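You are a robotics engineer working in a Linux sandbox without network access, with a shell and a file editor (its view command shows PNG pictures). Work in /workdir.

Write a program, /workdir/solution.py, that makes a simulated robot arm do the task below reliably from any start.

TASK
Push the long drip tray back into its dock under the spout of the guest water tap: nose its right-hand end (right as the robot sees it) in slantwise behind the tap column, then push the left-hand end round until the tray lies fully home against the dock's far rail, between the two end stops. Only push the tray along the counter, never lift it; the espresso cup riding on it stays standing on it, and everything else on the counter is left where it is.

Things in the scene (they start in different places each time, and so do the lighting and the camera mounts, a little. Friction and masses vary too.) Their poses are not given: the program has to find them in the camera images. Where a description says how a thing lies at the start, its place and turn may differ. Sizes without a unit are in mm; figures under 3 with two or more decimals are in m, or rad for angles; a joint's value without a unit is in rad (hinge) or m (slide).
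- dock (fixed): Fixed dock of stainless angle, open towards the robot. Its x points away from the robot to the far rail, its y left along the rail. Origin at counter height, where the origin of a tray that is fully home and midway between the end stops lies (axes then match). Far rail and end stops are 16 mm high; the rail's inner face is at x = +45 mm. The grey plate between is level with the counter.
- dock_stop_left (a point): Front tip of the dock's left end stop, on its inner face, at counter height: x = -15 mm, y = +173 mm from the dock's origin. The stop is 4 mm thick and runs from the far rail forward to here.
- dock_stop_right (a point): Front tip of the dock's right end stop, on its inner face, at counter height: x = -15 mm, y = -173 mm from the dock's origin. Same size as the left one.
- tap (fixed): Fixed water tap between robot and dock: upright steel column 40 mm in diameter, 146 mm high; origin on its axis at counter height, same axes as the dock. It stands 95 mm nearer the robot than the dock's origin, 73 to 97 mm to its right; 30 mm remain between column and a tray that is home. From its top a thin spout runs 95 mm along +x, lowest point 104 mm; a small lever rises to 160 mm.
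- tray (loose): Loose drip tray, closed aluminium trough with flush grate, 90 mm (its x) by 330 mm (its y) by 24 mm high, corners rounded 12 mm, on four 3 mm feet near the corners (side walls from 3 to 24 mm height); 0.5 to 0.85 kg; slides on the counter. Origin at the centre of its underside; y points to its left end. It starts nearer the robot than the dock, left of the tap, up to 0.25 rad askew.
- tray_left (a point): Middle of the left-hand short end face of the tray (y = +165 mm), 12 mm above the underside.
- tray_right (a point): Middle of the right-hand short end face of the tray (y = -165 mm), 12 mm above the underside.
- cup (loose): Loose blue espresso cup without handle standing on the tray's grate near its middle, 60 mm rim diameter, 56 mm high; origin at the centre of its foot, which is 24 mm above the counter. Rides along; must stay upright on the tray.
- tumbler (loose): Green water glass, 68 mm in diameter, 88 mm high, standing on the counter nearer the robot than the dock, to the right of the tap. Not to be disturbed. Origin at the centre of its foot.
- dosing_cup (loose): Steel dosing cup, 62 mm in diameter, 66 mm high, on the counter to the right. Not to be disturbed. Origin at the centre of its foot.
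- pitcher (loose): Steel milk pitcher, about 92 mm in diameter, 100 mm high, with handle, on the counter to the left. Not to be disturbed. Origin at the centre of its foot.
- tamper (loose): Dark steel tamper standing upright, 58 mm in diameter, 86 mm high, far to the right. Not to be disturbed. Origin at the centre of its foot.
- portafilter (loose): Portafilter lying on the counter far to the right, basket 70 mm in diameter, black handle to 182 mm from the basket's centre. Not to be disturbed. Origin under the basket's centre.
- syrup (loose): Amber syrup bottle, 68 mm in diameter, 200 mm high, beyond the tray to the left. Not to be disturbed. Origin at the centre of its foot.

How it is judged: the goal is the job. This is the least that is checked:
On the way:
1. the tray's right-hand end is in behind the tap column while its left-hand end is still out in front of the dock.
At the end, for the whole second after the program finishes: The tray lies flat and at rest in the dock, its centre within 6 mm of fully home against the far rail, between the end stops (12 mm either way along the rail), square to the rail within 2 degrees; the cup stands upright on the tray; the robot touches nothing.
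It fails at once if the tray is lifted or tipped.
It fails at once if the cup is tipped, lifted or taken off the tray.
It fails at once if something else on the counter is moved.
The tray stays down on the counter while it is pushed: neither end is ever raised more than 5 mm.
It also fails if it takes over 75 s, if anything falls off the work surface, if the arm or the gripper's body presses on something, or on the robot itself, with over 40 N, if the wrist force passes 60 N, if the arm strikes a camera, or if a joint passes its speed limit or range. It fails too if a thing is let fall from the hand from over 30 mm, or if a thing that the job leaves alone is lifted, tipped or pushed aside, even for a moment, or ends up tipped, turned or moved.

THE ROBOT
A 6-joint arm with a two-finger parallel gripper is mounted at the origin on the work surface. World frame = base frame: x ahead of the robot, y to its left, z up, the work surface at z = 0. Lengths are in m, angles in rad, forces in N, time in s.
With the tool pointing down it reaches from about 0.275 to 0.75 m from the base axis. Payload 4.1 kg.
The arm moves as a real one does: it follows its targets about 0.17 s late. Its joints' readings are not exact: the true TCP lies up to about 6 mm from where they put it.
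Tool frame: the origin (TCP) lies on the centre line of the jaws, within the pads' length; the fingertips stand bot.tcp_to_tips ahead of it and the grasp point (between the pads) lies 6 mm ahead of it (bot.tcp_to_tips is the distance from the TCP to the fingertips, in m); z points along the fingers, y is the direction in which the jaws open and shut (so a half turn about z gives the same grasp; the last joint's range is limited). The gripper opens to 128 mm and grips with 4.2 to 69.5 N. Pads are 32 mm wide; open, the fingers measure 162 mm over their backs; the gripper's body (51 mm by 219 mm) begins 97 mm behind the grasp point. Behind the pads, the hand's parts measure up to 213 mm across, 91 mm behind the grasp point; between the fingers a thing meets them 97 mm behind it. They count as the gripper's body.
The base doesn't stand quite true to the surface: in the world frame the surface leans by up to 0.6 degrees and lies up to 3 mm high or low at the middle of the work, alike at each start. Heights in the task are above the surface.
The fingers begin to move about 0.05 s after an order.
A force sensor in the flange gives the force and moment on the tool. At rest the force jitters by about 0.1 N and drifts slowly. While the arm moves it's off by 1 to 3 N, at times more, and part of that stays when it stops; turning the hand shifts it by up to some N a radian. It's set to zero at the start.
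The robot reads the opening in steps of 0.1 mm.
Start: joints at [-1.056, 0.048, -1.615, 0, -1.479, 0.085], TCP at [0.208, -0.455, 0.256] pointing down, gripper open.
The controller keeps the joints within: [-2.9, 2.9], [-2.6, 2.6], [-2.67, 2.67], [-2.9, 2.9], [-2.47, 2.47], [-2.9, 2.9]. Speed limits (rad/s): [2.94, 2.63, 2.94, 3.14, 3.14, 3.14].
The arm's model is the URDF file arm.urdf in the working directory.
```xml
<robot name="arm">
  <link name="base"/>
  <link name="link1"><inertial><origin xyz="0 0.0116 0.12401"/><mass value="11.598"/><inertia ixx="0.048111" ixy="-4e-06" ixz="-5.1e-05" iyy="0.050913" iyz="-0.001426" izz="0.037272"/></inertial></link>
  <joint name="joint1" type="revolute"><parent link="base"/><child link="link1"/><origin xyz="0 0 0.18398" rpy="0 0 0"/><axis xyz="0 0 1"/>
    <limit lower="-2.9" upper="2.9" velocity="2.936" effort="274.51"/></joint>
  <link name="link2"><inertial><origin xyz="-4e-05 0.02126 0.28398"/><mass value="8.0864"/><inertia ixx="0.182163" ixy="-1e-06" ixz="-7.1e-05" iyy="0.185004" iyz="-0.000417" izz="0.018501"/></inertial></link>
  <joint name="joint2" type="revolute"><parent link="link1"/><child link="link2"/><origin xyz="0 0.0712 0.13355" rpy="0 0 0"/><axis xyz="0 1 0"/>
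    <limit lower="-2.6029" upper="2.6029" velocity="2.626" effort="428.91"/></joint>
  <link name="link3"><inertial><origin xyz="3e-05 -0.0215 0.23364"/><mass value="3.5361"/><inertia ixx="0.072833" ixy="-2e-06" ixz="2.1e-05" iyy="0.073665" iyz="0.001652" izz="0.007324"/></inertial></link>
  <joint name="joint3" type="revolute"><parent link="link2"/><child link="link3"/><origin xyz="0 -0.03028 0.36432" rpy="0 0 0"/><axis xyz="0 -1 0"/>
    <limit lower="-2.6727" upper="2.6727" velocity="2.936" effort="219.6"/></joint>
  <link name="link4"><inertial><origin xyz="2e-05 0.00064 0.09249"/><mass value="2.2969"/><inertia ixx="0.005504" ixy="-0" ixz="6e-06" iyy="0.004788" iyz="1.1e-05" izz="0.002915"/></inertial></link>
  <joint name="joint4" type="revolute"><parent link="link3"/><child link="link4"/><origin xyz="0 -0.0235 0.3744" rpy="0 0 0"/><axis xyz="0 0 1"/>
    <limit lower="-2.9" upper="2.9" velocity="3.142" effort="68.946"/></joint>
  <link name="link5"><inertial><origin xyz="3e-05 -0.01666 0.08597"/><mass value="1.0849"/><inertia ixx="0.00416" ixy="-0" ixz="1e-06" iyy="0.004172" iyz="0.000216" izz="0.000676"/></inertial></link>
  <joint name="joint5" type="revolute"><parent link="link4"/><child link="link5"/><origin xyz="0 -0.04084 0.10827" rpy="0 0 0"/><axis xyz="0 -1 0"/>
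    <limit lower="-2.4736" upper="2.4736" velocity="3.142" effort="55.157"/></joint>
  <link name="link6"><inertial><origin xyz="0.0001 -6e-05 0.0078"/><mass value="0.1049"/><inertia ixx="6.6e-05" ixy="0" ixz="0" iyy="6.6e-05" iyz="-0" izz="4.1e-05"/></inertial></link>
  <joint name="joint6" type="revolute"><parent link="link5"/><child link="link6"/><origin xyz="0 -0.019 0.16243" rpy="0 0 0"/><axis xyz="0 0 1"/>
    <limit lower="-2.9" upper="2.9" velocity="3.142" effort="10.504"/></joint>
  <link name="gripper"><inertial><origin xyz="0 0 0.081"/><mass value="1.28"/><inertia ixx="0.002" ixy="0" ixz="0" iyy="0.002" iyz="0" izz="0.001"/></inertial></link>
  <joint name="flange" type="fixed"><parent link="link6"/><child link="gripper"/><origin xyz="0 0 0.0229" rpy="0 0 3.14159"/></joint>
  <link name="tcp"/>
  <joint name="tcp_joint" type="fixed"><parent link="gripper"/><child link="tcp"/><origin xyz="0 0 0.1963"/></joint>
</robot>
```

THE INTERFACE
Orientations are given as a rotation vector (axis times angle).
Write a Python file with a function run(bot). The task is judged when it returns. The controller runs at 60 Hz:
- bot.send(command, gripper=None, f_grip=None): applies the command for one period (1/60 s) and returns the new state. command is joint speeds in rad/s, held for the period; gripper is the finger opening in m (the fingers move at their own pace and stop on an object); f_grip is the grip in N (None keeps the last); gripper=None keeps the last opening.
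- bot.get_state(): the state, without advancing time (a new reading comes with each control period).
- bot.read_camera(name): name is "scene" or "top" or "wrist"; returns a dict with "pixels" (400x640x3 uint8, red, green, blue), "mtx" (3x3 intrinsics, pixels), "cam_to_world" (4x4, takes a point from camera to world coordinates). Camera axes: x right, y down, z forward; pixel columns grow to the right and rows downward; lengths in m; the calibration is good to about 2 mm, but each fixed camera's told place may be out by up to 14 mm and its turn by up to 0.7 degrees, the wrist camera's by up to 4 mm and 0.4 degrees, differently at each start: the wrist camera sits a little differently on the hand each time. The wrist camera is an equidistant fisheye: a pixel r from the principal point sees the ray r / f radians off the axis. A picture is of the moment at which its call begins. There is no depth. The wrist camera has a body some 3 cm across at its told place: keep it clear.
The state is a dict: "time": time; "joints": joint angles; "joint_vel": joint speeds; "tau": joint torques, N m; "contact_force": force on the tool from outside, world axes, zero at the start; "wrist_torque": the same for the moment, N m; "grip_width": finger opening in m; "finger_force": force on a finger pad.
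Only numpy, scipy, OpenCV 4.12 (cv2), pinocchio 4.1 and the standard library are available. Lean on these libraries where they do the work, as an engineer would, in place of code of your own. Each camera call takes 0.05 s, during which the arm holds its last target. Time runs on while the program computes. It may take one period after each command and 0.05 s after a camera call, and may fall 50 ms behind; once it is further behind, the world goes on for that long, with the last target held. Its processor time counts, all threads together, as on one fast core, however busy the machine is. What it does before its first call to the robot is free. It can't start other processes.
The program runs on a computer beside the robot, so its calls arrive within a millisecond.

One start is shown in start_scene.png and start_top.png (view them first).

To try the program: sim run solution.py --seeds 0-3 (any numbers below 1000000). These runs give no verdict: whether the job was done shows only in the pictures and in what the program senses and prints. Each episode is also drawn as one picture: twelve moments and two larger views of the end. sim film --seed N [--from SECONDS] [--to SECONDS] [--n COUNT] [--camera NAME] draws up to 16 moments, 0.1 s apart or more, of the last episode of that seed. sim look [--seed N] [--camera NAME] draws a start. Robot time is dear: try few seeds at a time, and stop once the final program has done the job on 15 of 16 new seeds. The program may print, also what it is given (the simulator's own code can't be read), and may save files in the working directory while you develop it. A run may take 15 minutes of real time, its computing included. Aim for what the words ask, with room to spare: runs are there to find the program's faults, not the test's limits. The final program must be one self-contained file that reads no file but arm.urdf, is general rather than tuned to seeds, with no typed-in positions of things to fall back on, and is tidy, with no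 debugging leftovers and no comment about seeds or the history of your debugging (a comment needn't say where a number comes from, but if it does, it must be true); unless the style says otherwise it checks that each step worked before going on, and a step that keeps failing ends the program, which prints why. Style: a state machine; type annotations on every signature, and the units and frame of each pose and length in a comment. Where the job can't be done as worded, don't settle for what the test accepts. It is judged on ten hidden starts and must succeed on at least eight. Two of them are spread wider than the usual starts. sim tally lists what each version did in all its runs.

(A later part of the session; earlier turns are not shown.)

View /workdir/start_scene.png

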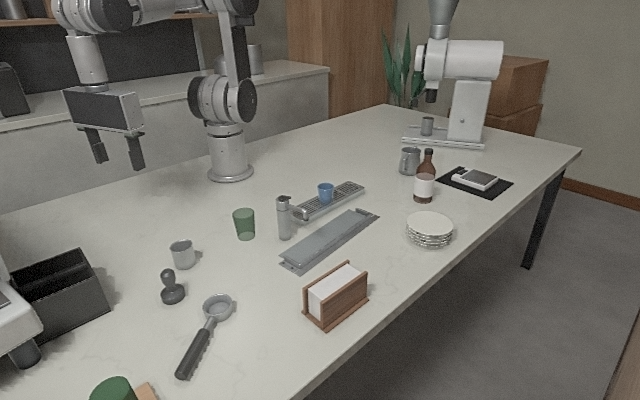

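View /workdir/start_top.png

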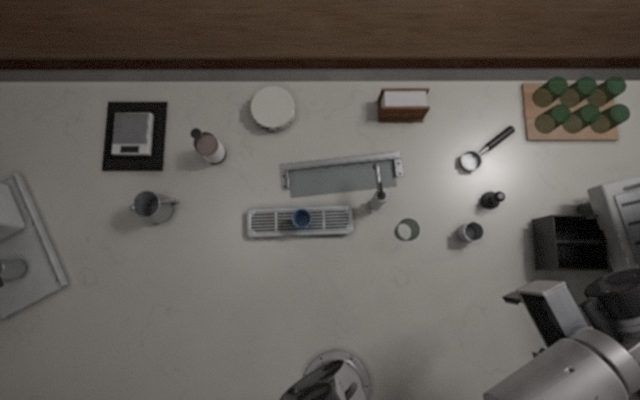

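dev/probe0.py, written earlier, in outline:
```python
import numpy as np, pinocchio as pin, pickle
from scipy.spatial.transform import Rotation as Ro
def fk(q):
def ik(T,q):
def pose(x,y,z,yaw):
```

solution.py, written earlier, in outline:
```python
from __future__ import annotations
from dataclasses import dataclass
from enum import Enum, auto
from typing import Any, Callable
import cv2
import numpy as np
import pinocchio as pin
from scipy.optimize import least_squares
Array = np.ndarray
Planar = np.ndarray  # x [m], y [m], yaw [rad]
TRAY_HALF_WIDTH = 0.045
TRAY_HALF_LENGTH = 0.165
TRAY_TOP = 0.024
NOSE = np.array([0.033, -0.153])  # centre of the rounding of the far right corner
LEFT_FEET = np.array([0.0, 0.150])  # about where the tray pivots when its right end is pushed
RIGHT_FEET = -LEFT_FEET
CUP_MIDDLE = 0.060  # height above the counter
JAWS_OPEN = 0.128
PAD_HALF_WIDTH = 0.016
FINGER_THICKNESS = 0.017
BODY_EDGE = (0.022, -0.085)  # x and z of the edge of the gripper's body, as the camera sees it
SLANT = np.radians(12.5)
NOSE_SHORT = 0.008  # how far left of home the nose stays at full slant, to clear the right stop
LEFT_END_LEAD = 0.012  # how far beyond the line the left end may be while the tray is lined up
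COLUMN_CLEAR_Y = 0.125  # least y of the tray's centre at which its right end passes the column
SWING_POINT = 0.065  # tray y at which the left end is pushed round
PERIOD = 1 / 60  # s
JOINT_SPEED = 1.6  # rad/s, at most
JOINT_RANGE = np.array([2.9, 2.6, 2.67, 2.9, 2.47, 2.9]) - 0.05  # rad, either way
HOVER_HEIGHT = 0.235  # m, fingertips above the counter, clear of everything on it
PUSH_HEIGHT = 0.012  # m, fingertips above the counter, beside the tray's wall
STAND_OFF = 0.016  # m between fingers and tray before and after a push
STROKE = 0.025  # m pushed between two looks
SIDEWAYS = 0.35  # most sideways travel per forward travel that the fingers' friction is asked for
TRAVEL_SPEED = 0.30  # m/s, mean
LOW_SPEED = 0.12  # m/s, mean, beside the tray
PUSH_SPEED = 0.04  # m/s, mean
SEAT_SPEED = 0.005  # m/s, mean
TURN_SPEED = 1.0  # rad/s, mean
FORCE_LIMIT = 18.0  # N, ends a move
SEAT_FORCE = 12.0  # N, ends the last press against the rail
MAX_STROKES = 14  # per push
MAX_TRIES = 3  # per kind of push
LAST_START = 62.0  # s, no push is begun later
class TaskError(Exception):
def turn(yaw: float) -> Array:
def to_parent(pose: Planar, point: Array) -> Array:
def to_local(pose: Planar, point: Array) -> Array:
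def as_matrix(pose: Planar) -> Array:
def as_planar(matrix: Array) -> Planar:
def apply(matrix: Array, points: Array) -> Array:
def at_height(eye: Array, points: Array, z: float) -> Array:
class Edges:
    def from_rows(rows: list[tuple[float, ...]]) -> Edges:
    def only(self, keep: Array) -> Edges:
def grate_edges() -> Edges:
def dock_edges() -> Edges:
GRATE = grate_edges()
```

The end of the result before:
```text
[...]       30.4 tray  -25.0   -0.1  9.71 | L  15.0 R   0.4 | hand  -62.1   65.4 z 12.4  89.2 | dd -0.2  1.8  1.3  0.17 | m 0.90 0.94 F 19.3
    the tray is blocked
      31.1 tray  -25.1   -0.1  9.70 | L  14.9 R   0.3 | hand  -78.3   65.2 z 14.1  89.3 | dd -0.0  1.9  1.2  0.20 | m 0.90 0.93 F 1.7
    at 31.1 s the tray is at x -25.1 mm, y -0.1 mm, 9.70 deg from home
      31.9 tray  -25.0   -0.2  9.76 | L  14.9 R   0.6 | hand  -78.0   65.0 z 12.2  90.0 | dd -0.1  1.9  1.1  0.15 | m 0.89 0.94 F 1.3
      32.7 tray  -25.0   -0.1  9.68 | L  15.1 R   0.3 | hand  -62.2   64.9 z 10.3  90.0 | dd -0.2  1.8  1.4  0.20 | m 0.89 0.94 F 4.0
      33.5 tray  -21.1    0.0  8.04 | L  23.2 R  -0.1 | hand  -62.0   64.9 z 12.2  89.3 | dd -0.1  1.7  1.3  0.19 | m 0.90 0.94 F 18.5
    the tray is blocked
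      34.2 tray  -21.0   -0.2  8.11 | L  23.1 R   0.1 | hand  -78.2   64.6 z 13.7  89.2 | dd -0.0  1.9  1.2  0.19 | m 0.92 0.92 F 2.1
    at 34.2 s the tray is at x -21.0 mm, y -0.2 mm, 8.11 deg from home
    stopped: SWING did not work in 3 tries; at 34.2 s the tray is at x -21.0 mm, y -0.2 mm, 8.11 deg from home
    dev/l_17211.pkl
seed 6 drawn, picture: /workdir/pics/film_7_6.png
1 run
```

```bash
cd /workdir; cat > dev/plot.py <<'E'
import sys,pickle,numpy as np,cv2
sys.path[:0]=['.','dev'];import probe0
L=pickle.load(open(sys.argv[1],'rb'));s=np.array(L['st']);W=1800;im=np.full((900,W,3),255,np.uint8);T=s[-1,0]
for f in range(-30,31,5):cv2.line(im,(0,300-f*10),(W,300-f*10),(220,)*3);cv2.putText(im,str(f),(0,300-f*10),0,.4,(0,0,0))
for t in range(int(T)):cv2.line(im,(int(t/T*W),0),(int(t/T*W),900),(235,)*3);cv2.putText(im,str(t),(int(t/T*W),890),0,.4,(0,0,0))
for k,c in enumerate([(0,0,255),(0,160,0),(255,0,0)]):cv2.polylines(im,[np.c_[s[:,0]/T*W,300-s[:,1+k]*10].astype(np.int32)],False,c)
z=np.array([probe0.fk(q)[2,3]-.017 for q in s[:,4:]])
for f in range(0,30,5):cv2.line(im,(0,870-f*10),(W,870-f*10),(220,)*3);cv2.putText(im,'z%d'%f,(0,870-f*10),0,.4,(0,0,0))
cv2.polylines(im,[np.c_[s[:,0]/T*W,870-np.minimum(z,.027)*1e4].astype(np.int32)],False,(0,0,0))
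cv2.imwrite('m.png',im)
E
cat > dev/ov.py <<'E'
import sys,pickle;sys.path[:0]=['.','dev']
from solution import *
L=pickle.load(open(sys.argv[1],'rb'))['looks'];ims=[]
for i in map(int,sys.argv[2:]):
    l=L[i];v=WristView(l['c'],l['tool'],l['op']);s=track(v,l['dock0'],l['tray0']);print(i,s.tray,s.dock_match,s.tray_match)
    a=cv2.resize(l['c']['pixels'][:310,:,::-1],None,fx=1.5,fy=1.5,interpolation=cv2.INTER_CUBIC)
    F=s.dock@as_matrix(s.tray)
    for fr,e,c in((s.dock,dock_in_sight(v,s.dock,s.tray),(0,0,255)),(F,v.in_sight(F,GRATE),(0,200,0))):
        for p in v.project(fr,e.points):cv2.circle(a,tuple(np.rint((p+.5)*1.5-.5).astype(int).tolist()),1,c,-1)
    cv2.putText(a,str(i),(10,450),0,1,(0,255,255));ims.append(a)
if len(ims)%2:ims.append(0*a)
cv2.imwrite('m2.png',np.vstack([np.hstack(ims[i:i+2]) for i in range(0,len(ims),2)]))
E
python3 dev/plot.py dev/l_17211.pkl; python3 dev/ov.py dev/l_17211.pkl 2 3 7 9 17 21
```

View /workdir/m.png

View /workdir/m2.png

View /workdir/pics/film_7_6.png

```text
2 [-0.13306154  0.1719255  -0.12796512] 0.9473684210526315 0.9473684210526315
3 [-0.13235276  0.16744409 -0.13002863] 1.0 0.9463414634146341
7 [-0.06475318  0.1688389   0.14513479] 0.9767441860465116 0.9509803921568627
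9 [-0.06450904  0.16805618  0.14377063] 0.8055555555555556 0.9256756756756757
17 [-0.03271682 -0.00202925  0.2170787 ] 0.8490566037735849 0.8920863309352518
21 [-0.0289946  -0.0006672   0.19676095] 0.9210526315789473 0.9387755102040817
```

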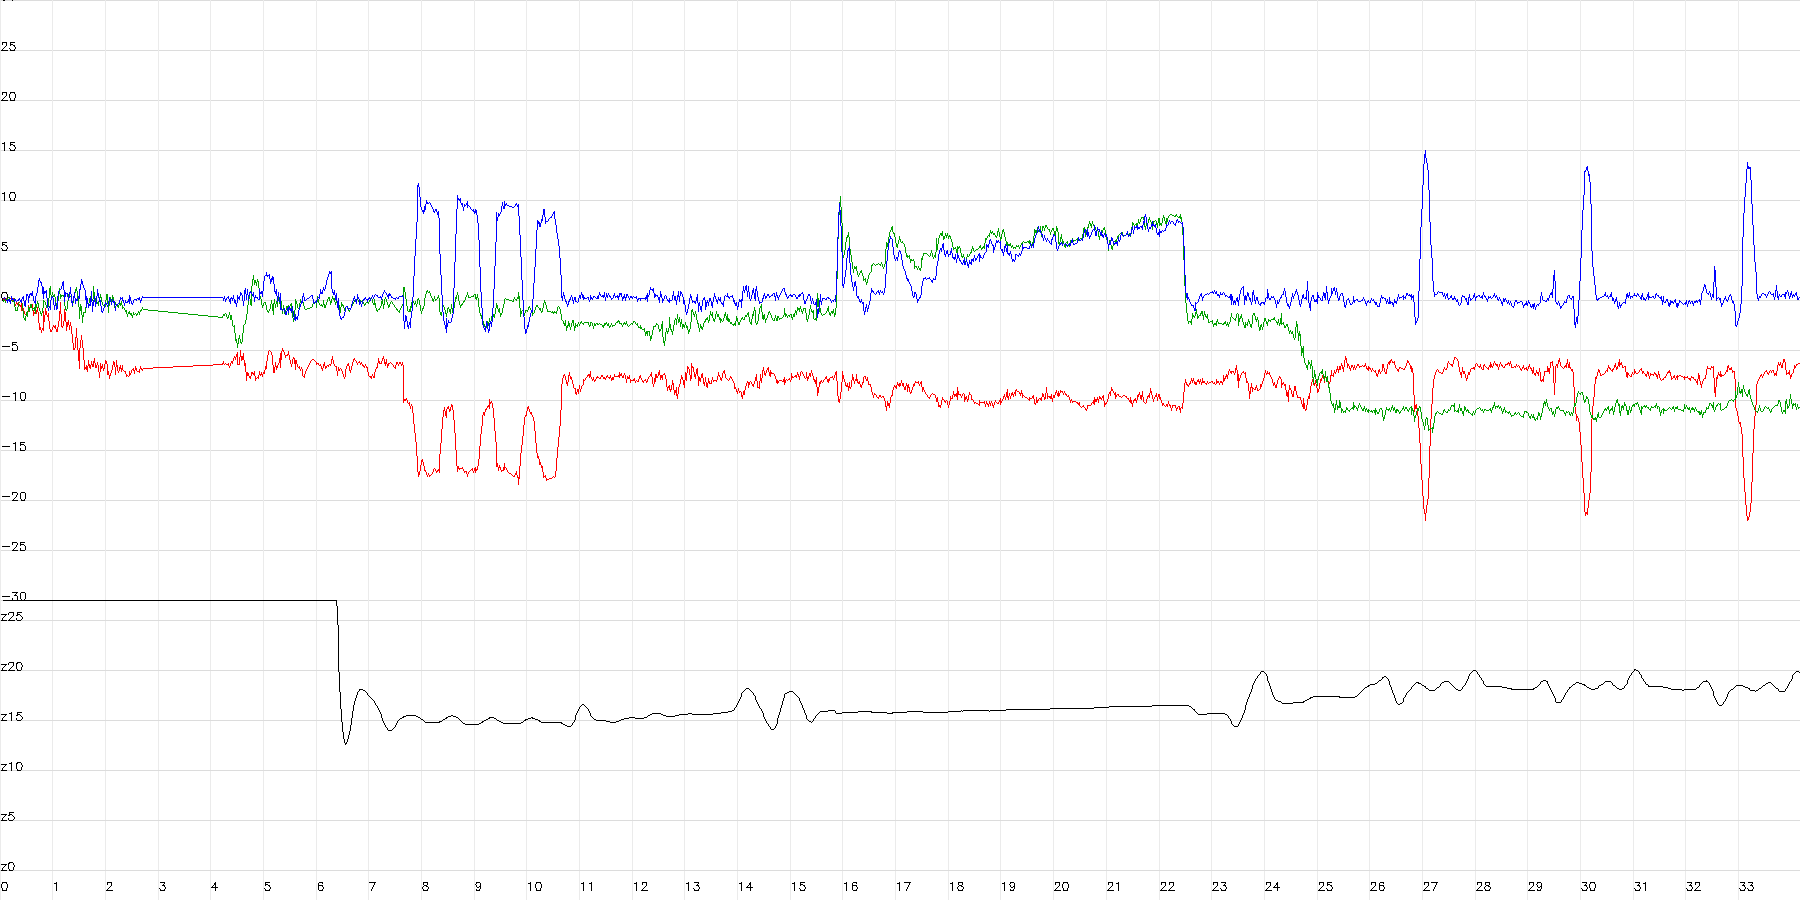

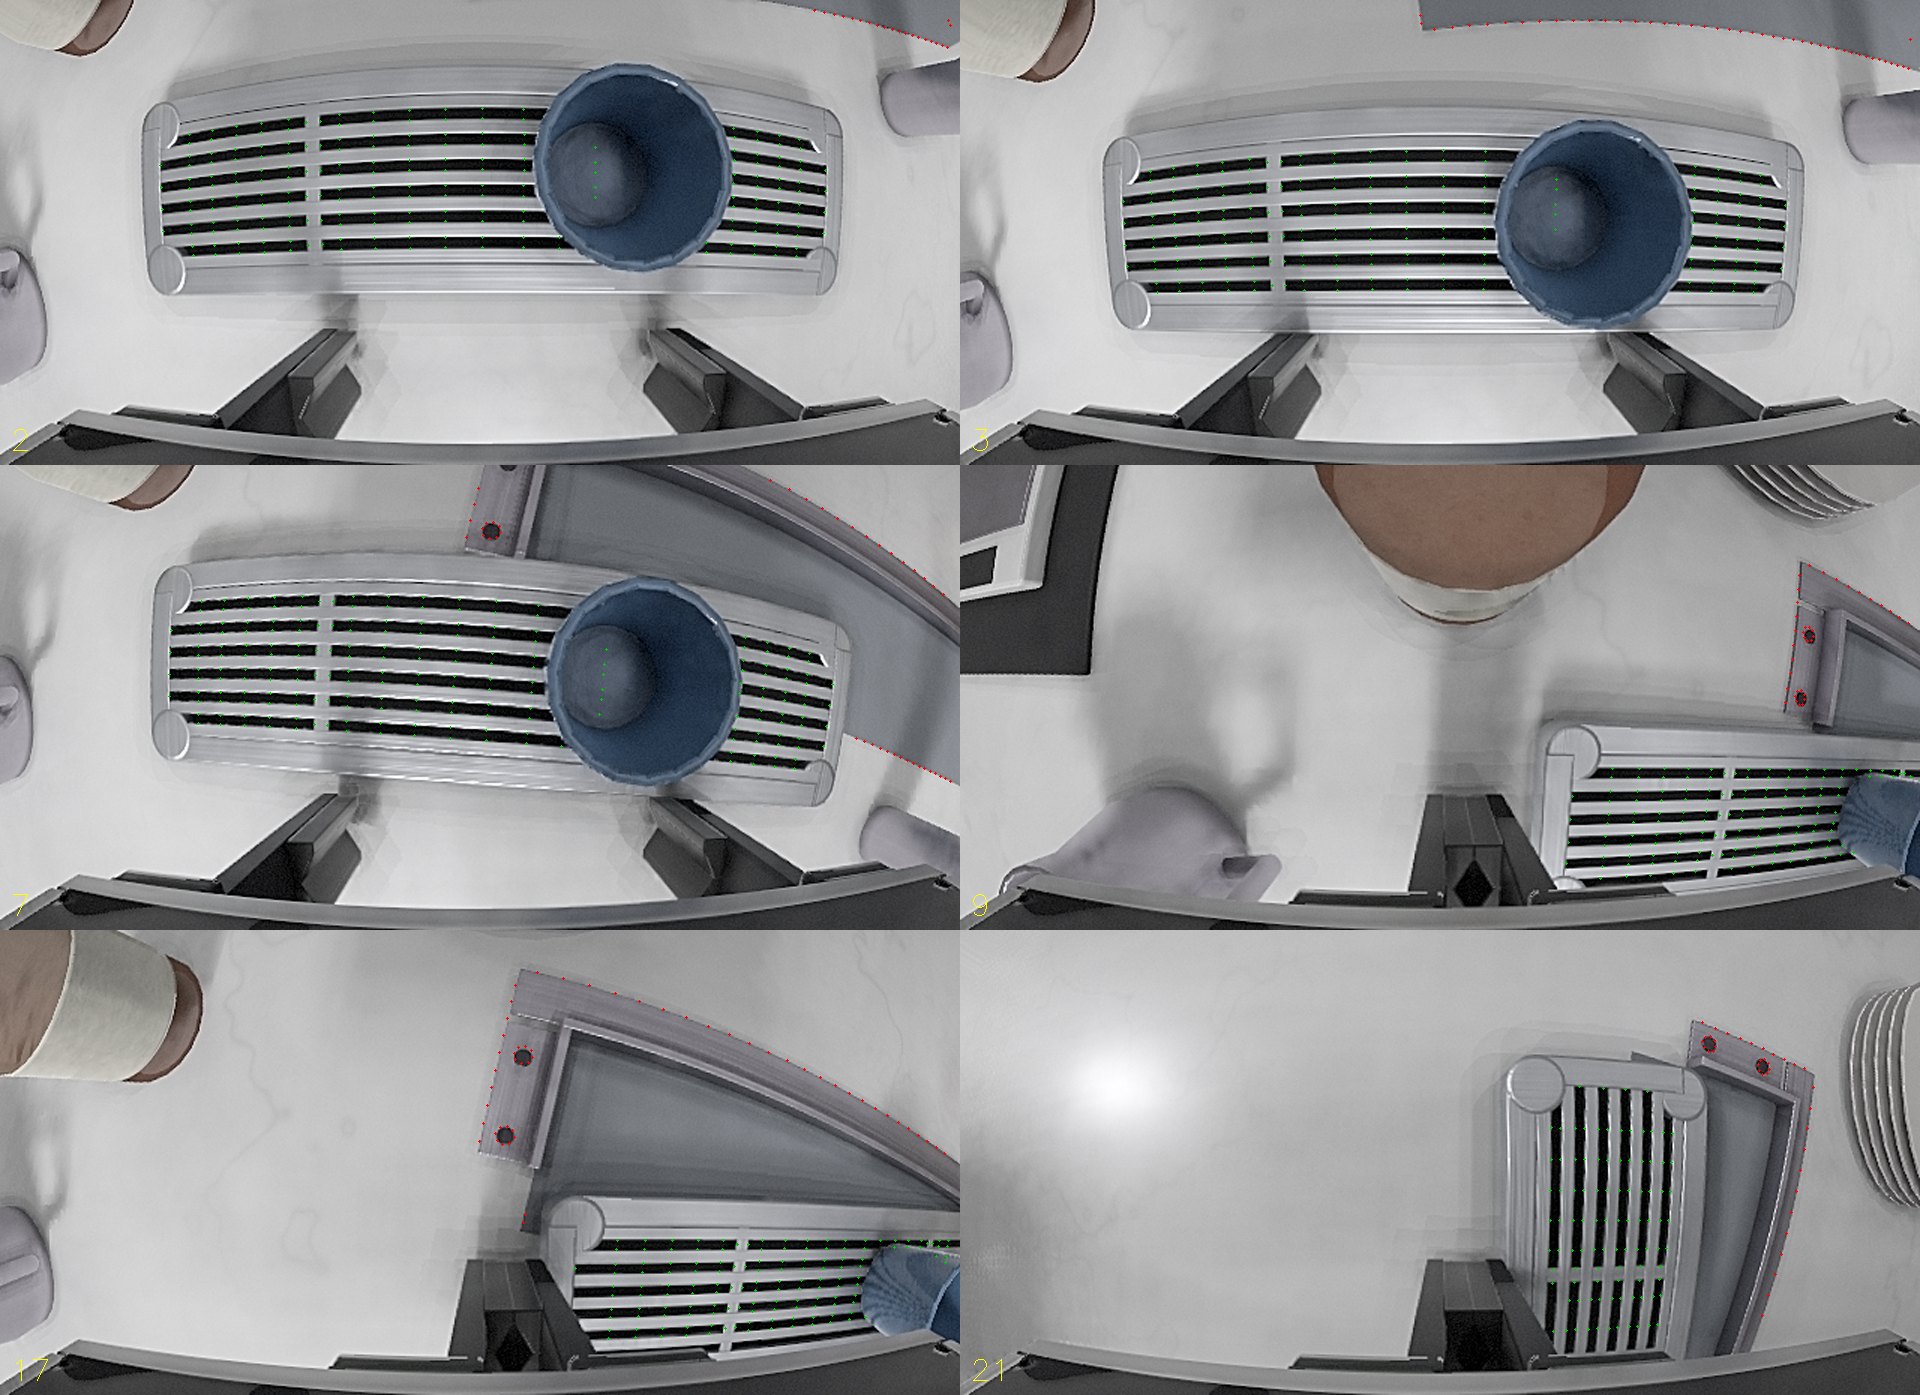

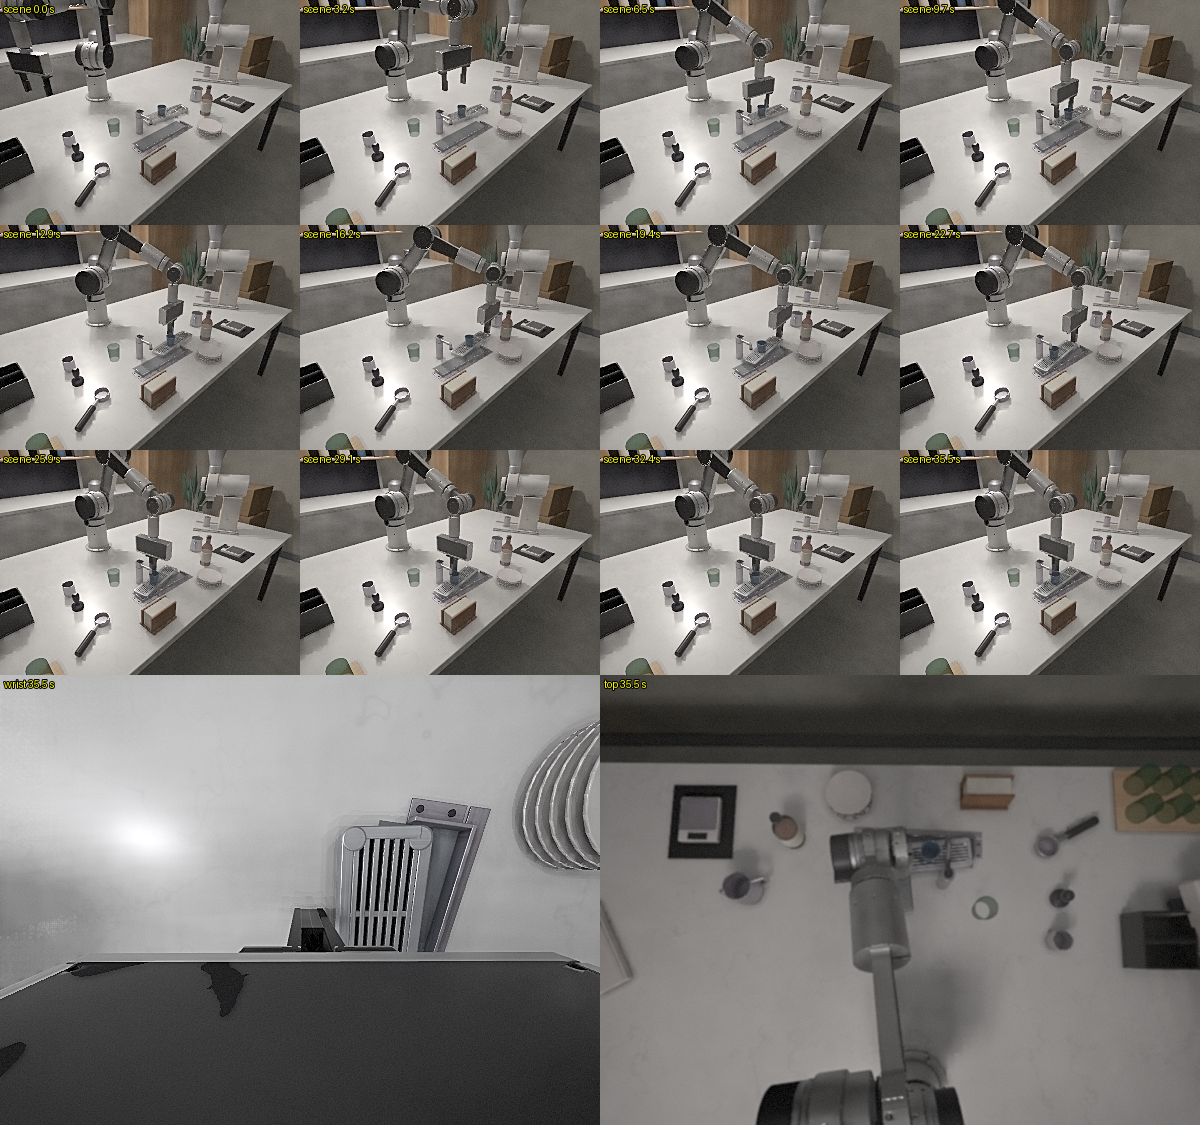

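```bash
cd /workdir; for s in $(seq 100 147); do sim look --seed $s --camera top; done | awk '{print $2}' > dev/looks.txt; python3 -c "
import cv2,numpy as np
im=[cv2.imread(f.strip())[95:275,120:440] for f in open('dev/looks.txt')]
for i,a in enumerate(im):cv2.putText(a,str(100+i),(4,174),0,.5,(0,255,255))
cv2.imwrite('m.png',np.vstack([np.hstack(im[i:i+6]) for i in range(0,48,6)]))"; sim tally
```

View /workdir/m.png

```text
version 1, dev/probe0.py: 1 runs, on seeds 6; peak wrist force 2 N, highest fall 0 mm, largest shift of a thing to be left alone 0 mm
version 2, dev/probe1.py: 5 runs, on seeds 1-5; peak wrist force 2 N, highest fall 0 mm, largest shift of a thing to be left alone 0 mm
version 3, dev/logged.py: 1 runs, on seeds 6; peak wrist force 19 N, highest fall 0 mm, largest shift of a thing to be left alone 0 mm
The program as it stands hasn't run.
```

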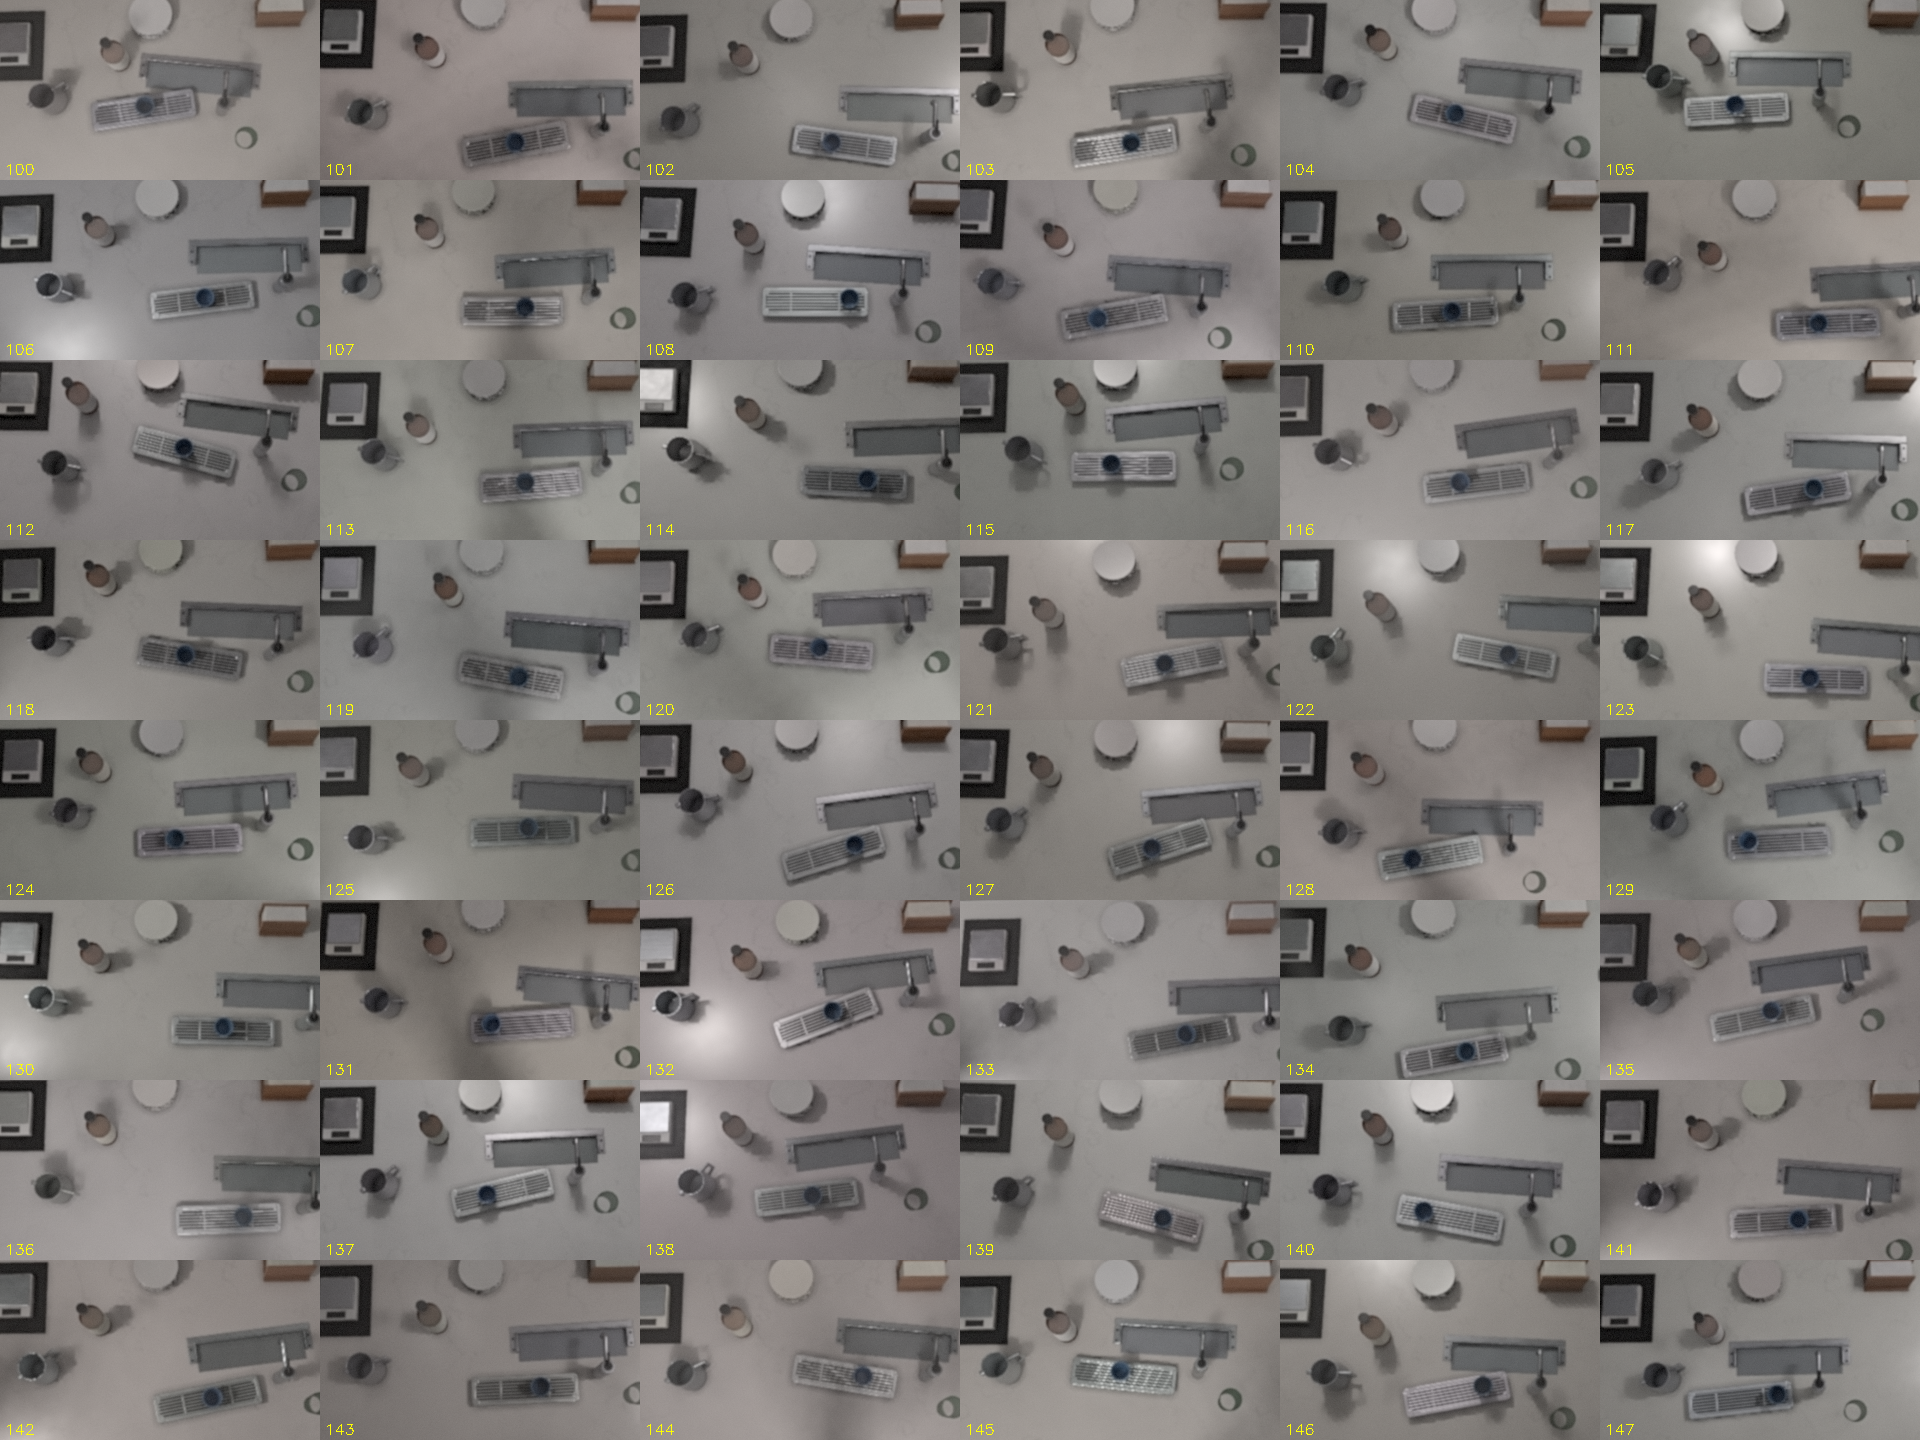

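```bash
cd /workdir; sim look --seed 105 --camera scene; python3 -c "
import cv2,numpy as np,glob,os
f=[l.strip() for l in open('dev/looks.txt')]
im=[cv2.resize(cv2.imread(f[i])[120:260,130:370],None,fx=4,fy=4,interpolation=cv2.INTER_CUBIC) for i in (5,47,0)]
g=max(glob.glob('pics/look*'),key=os.path.getmtime)
im.append(cv2.resize(cv2.imread(g)[110:250,260:500],None,fx=4,fy=4,interpolation=cv2.INTER_CUBIC))
cv2.imwrite('m.png',np.vstack([np.hstack(im[i:i+2]) for i in (0,2)]))"
```

View /workdir/m.png

```text
picture: /workdir/pics/look_57.png
```

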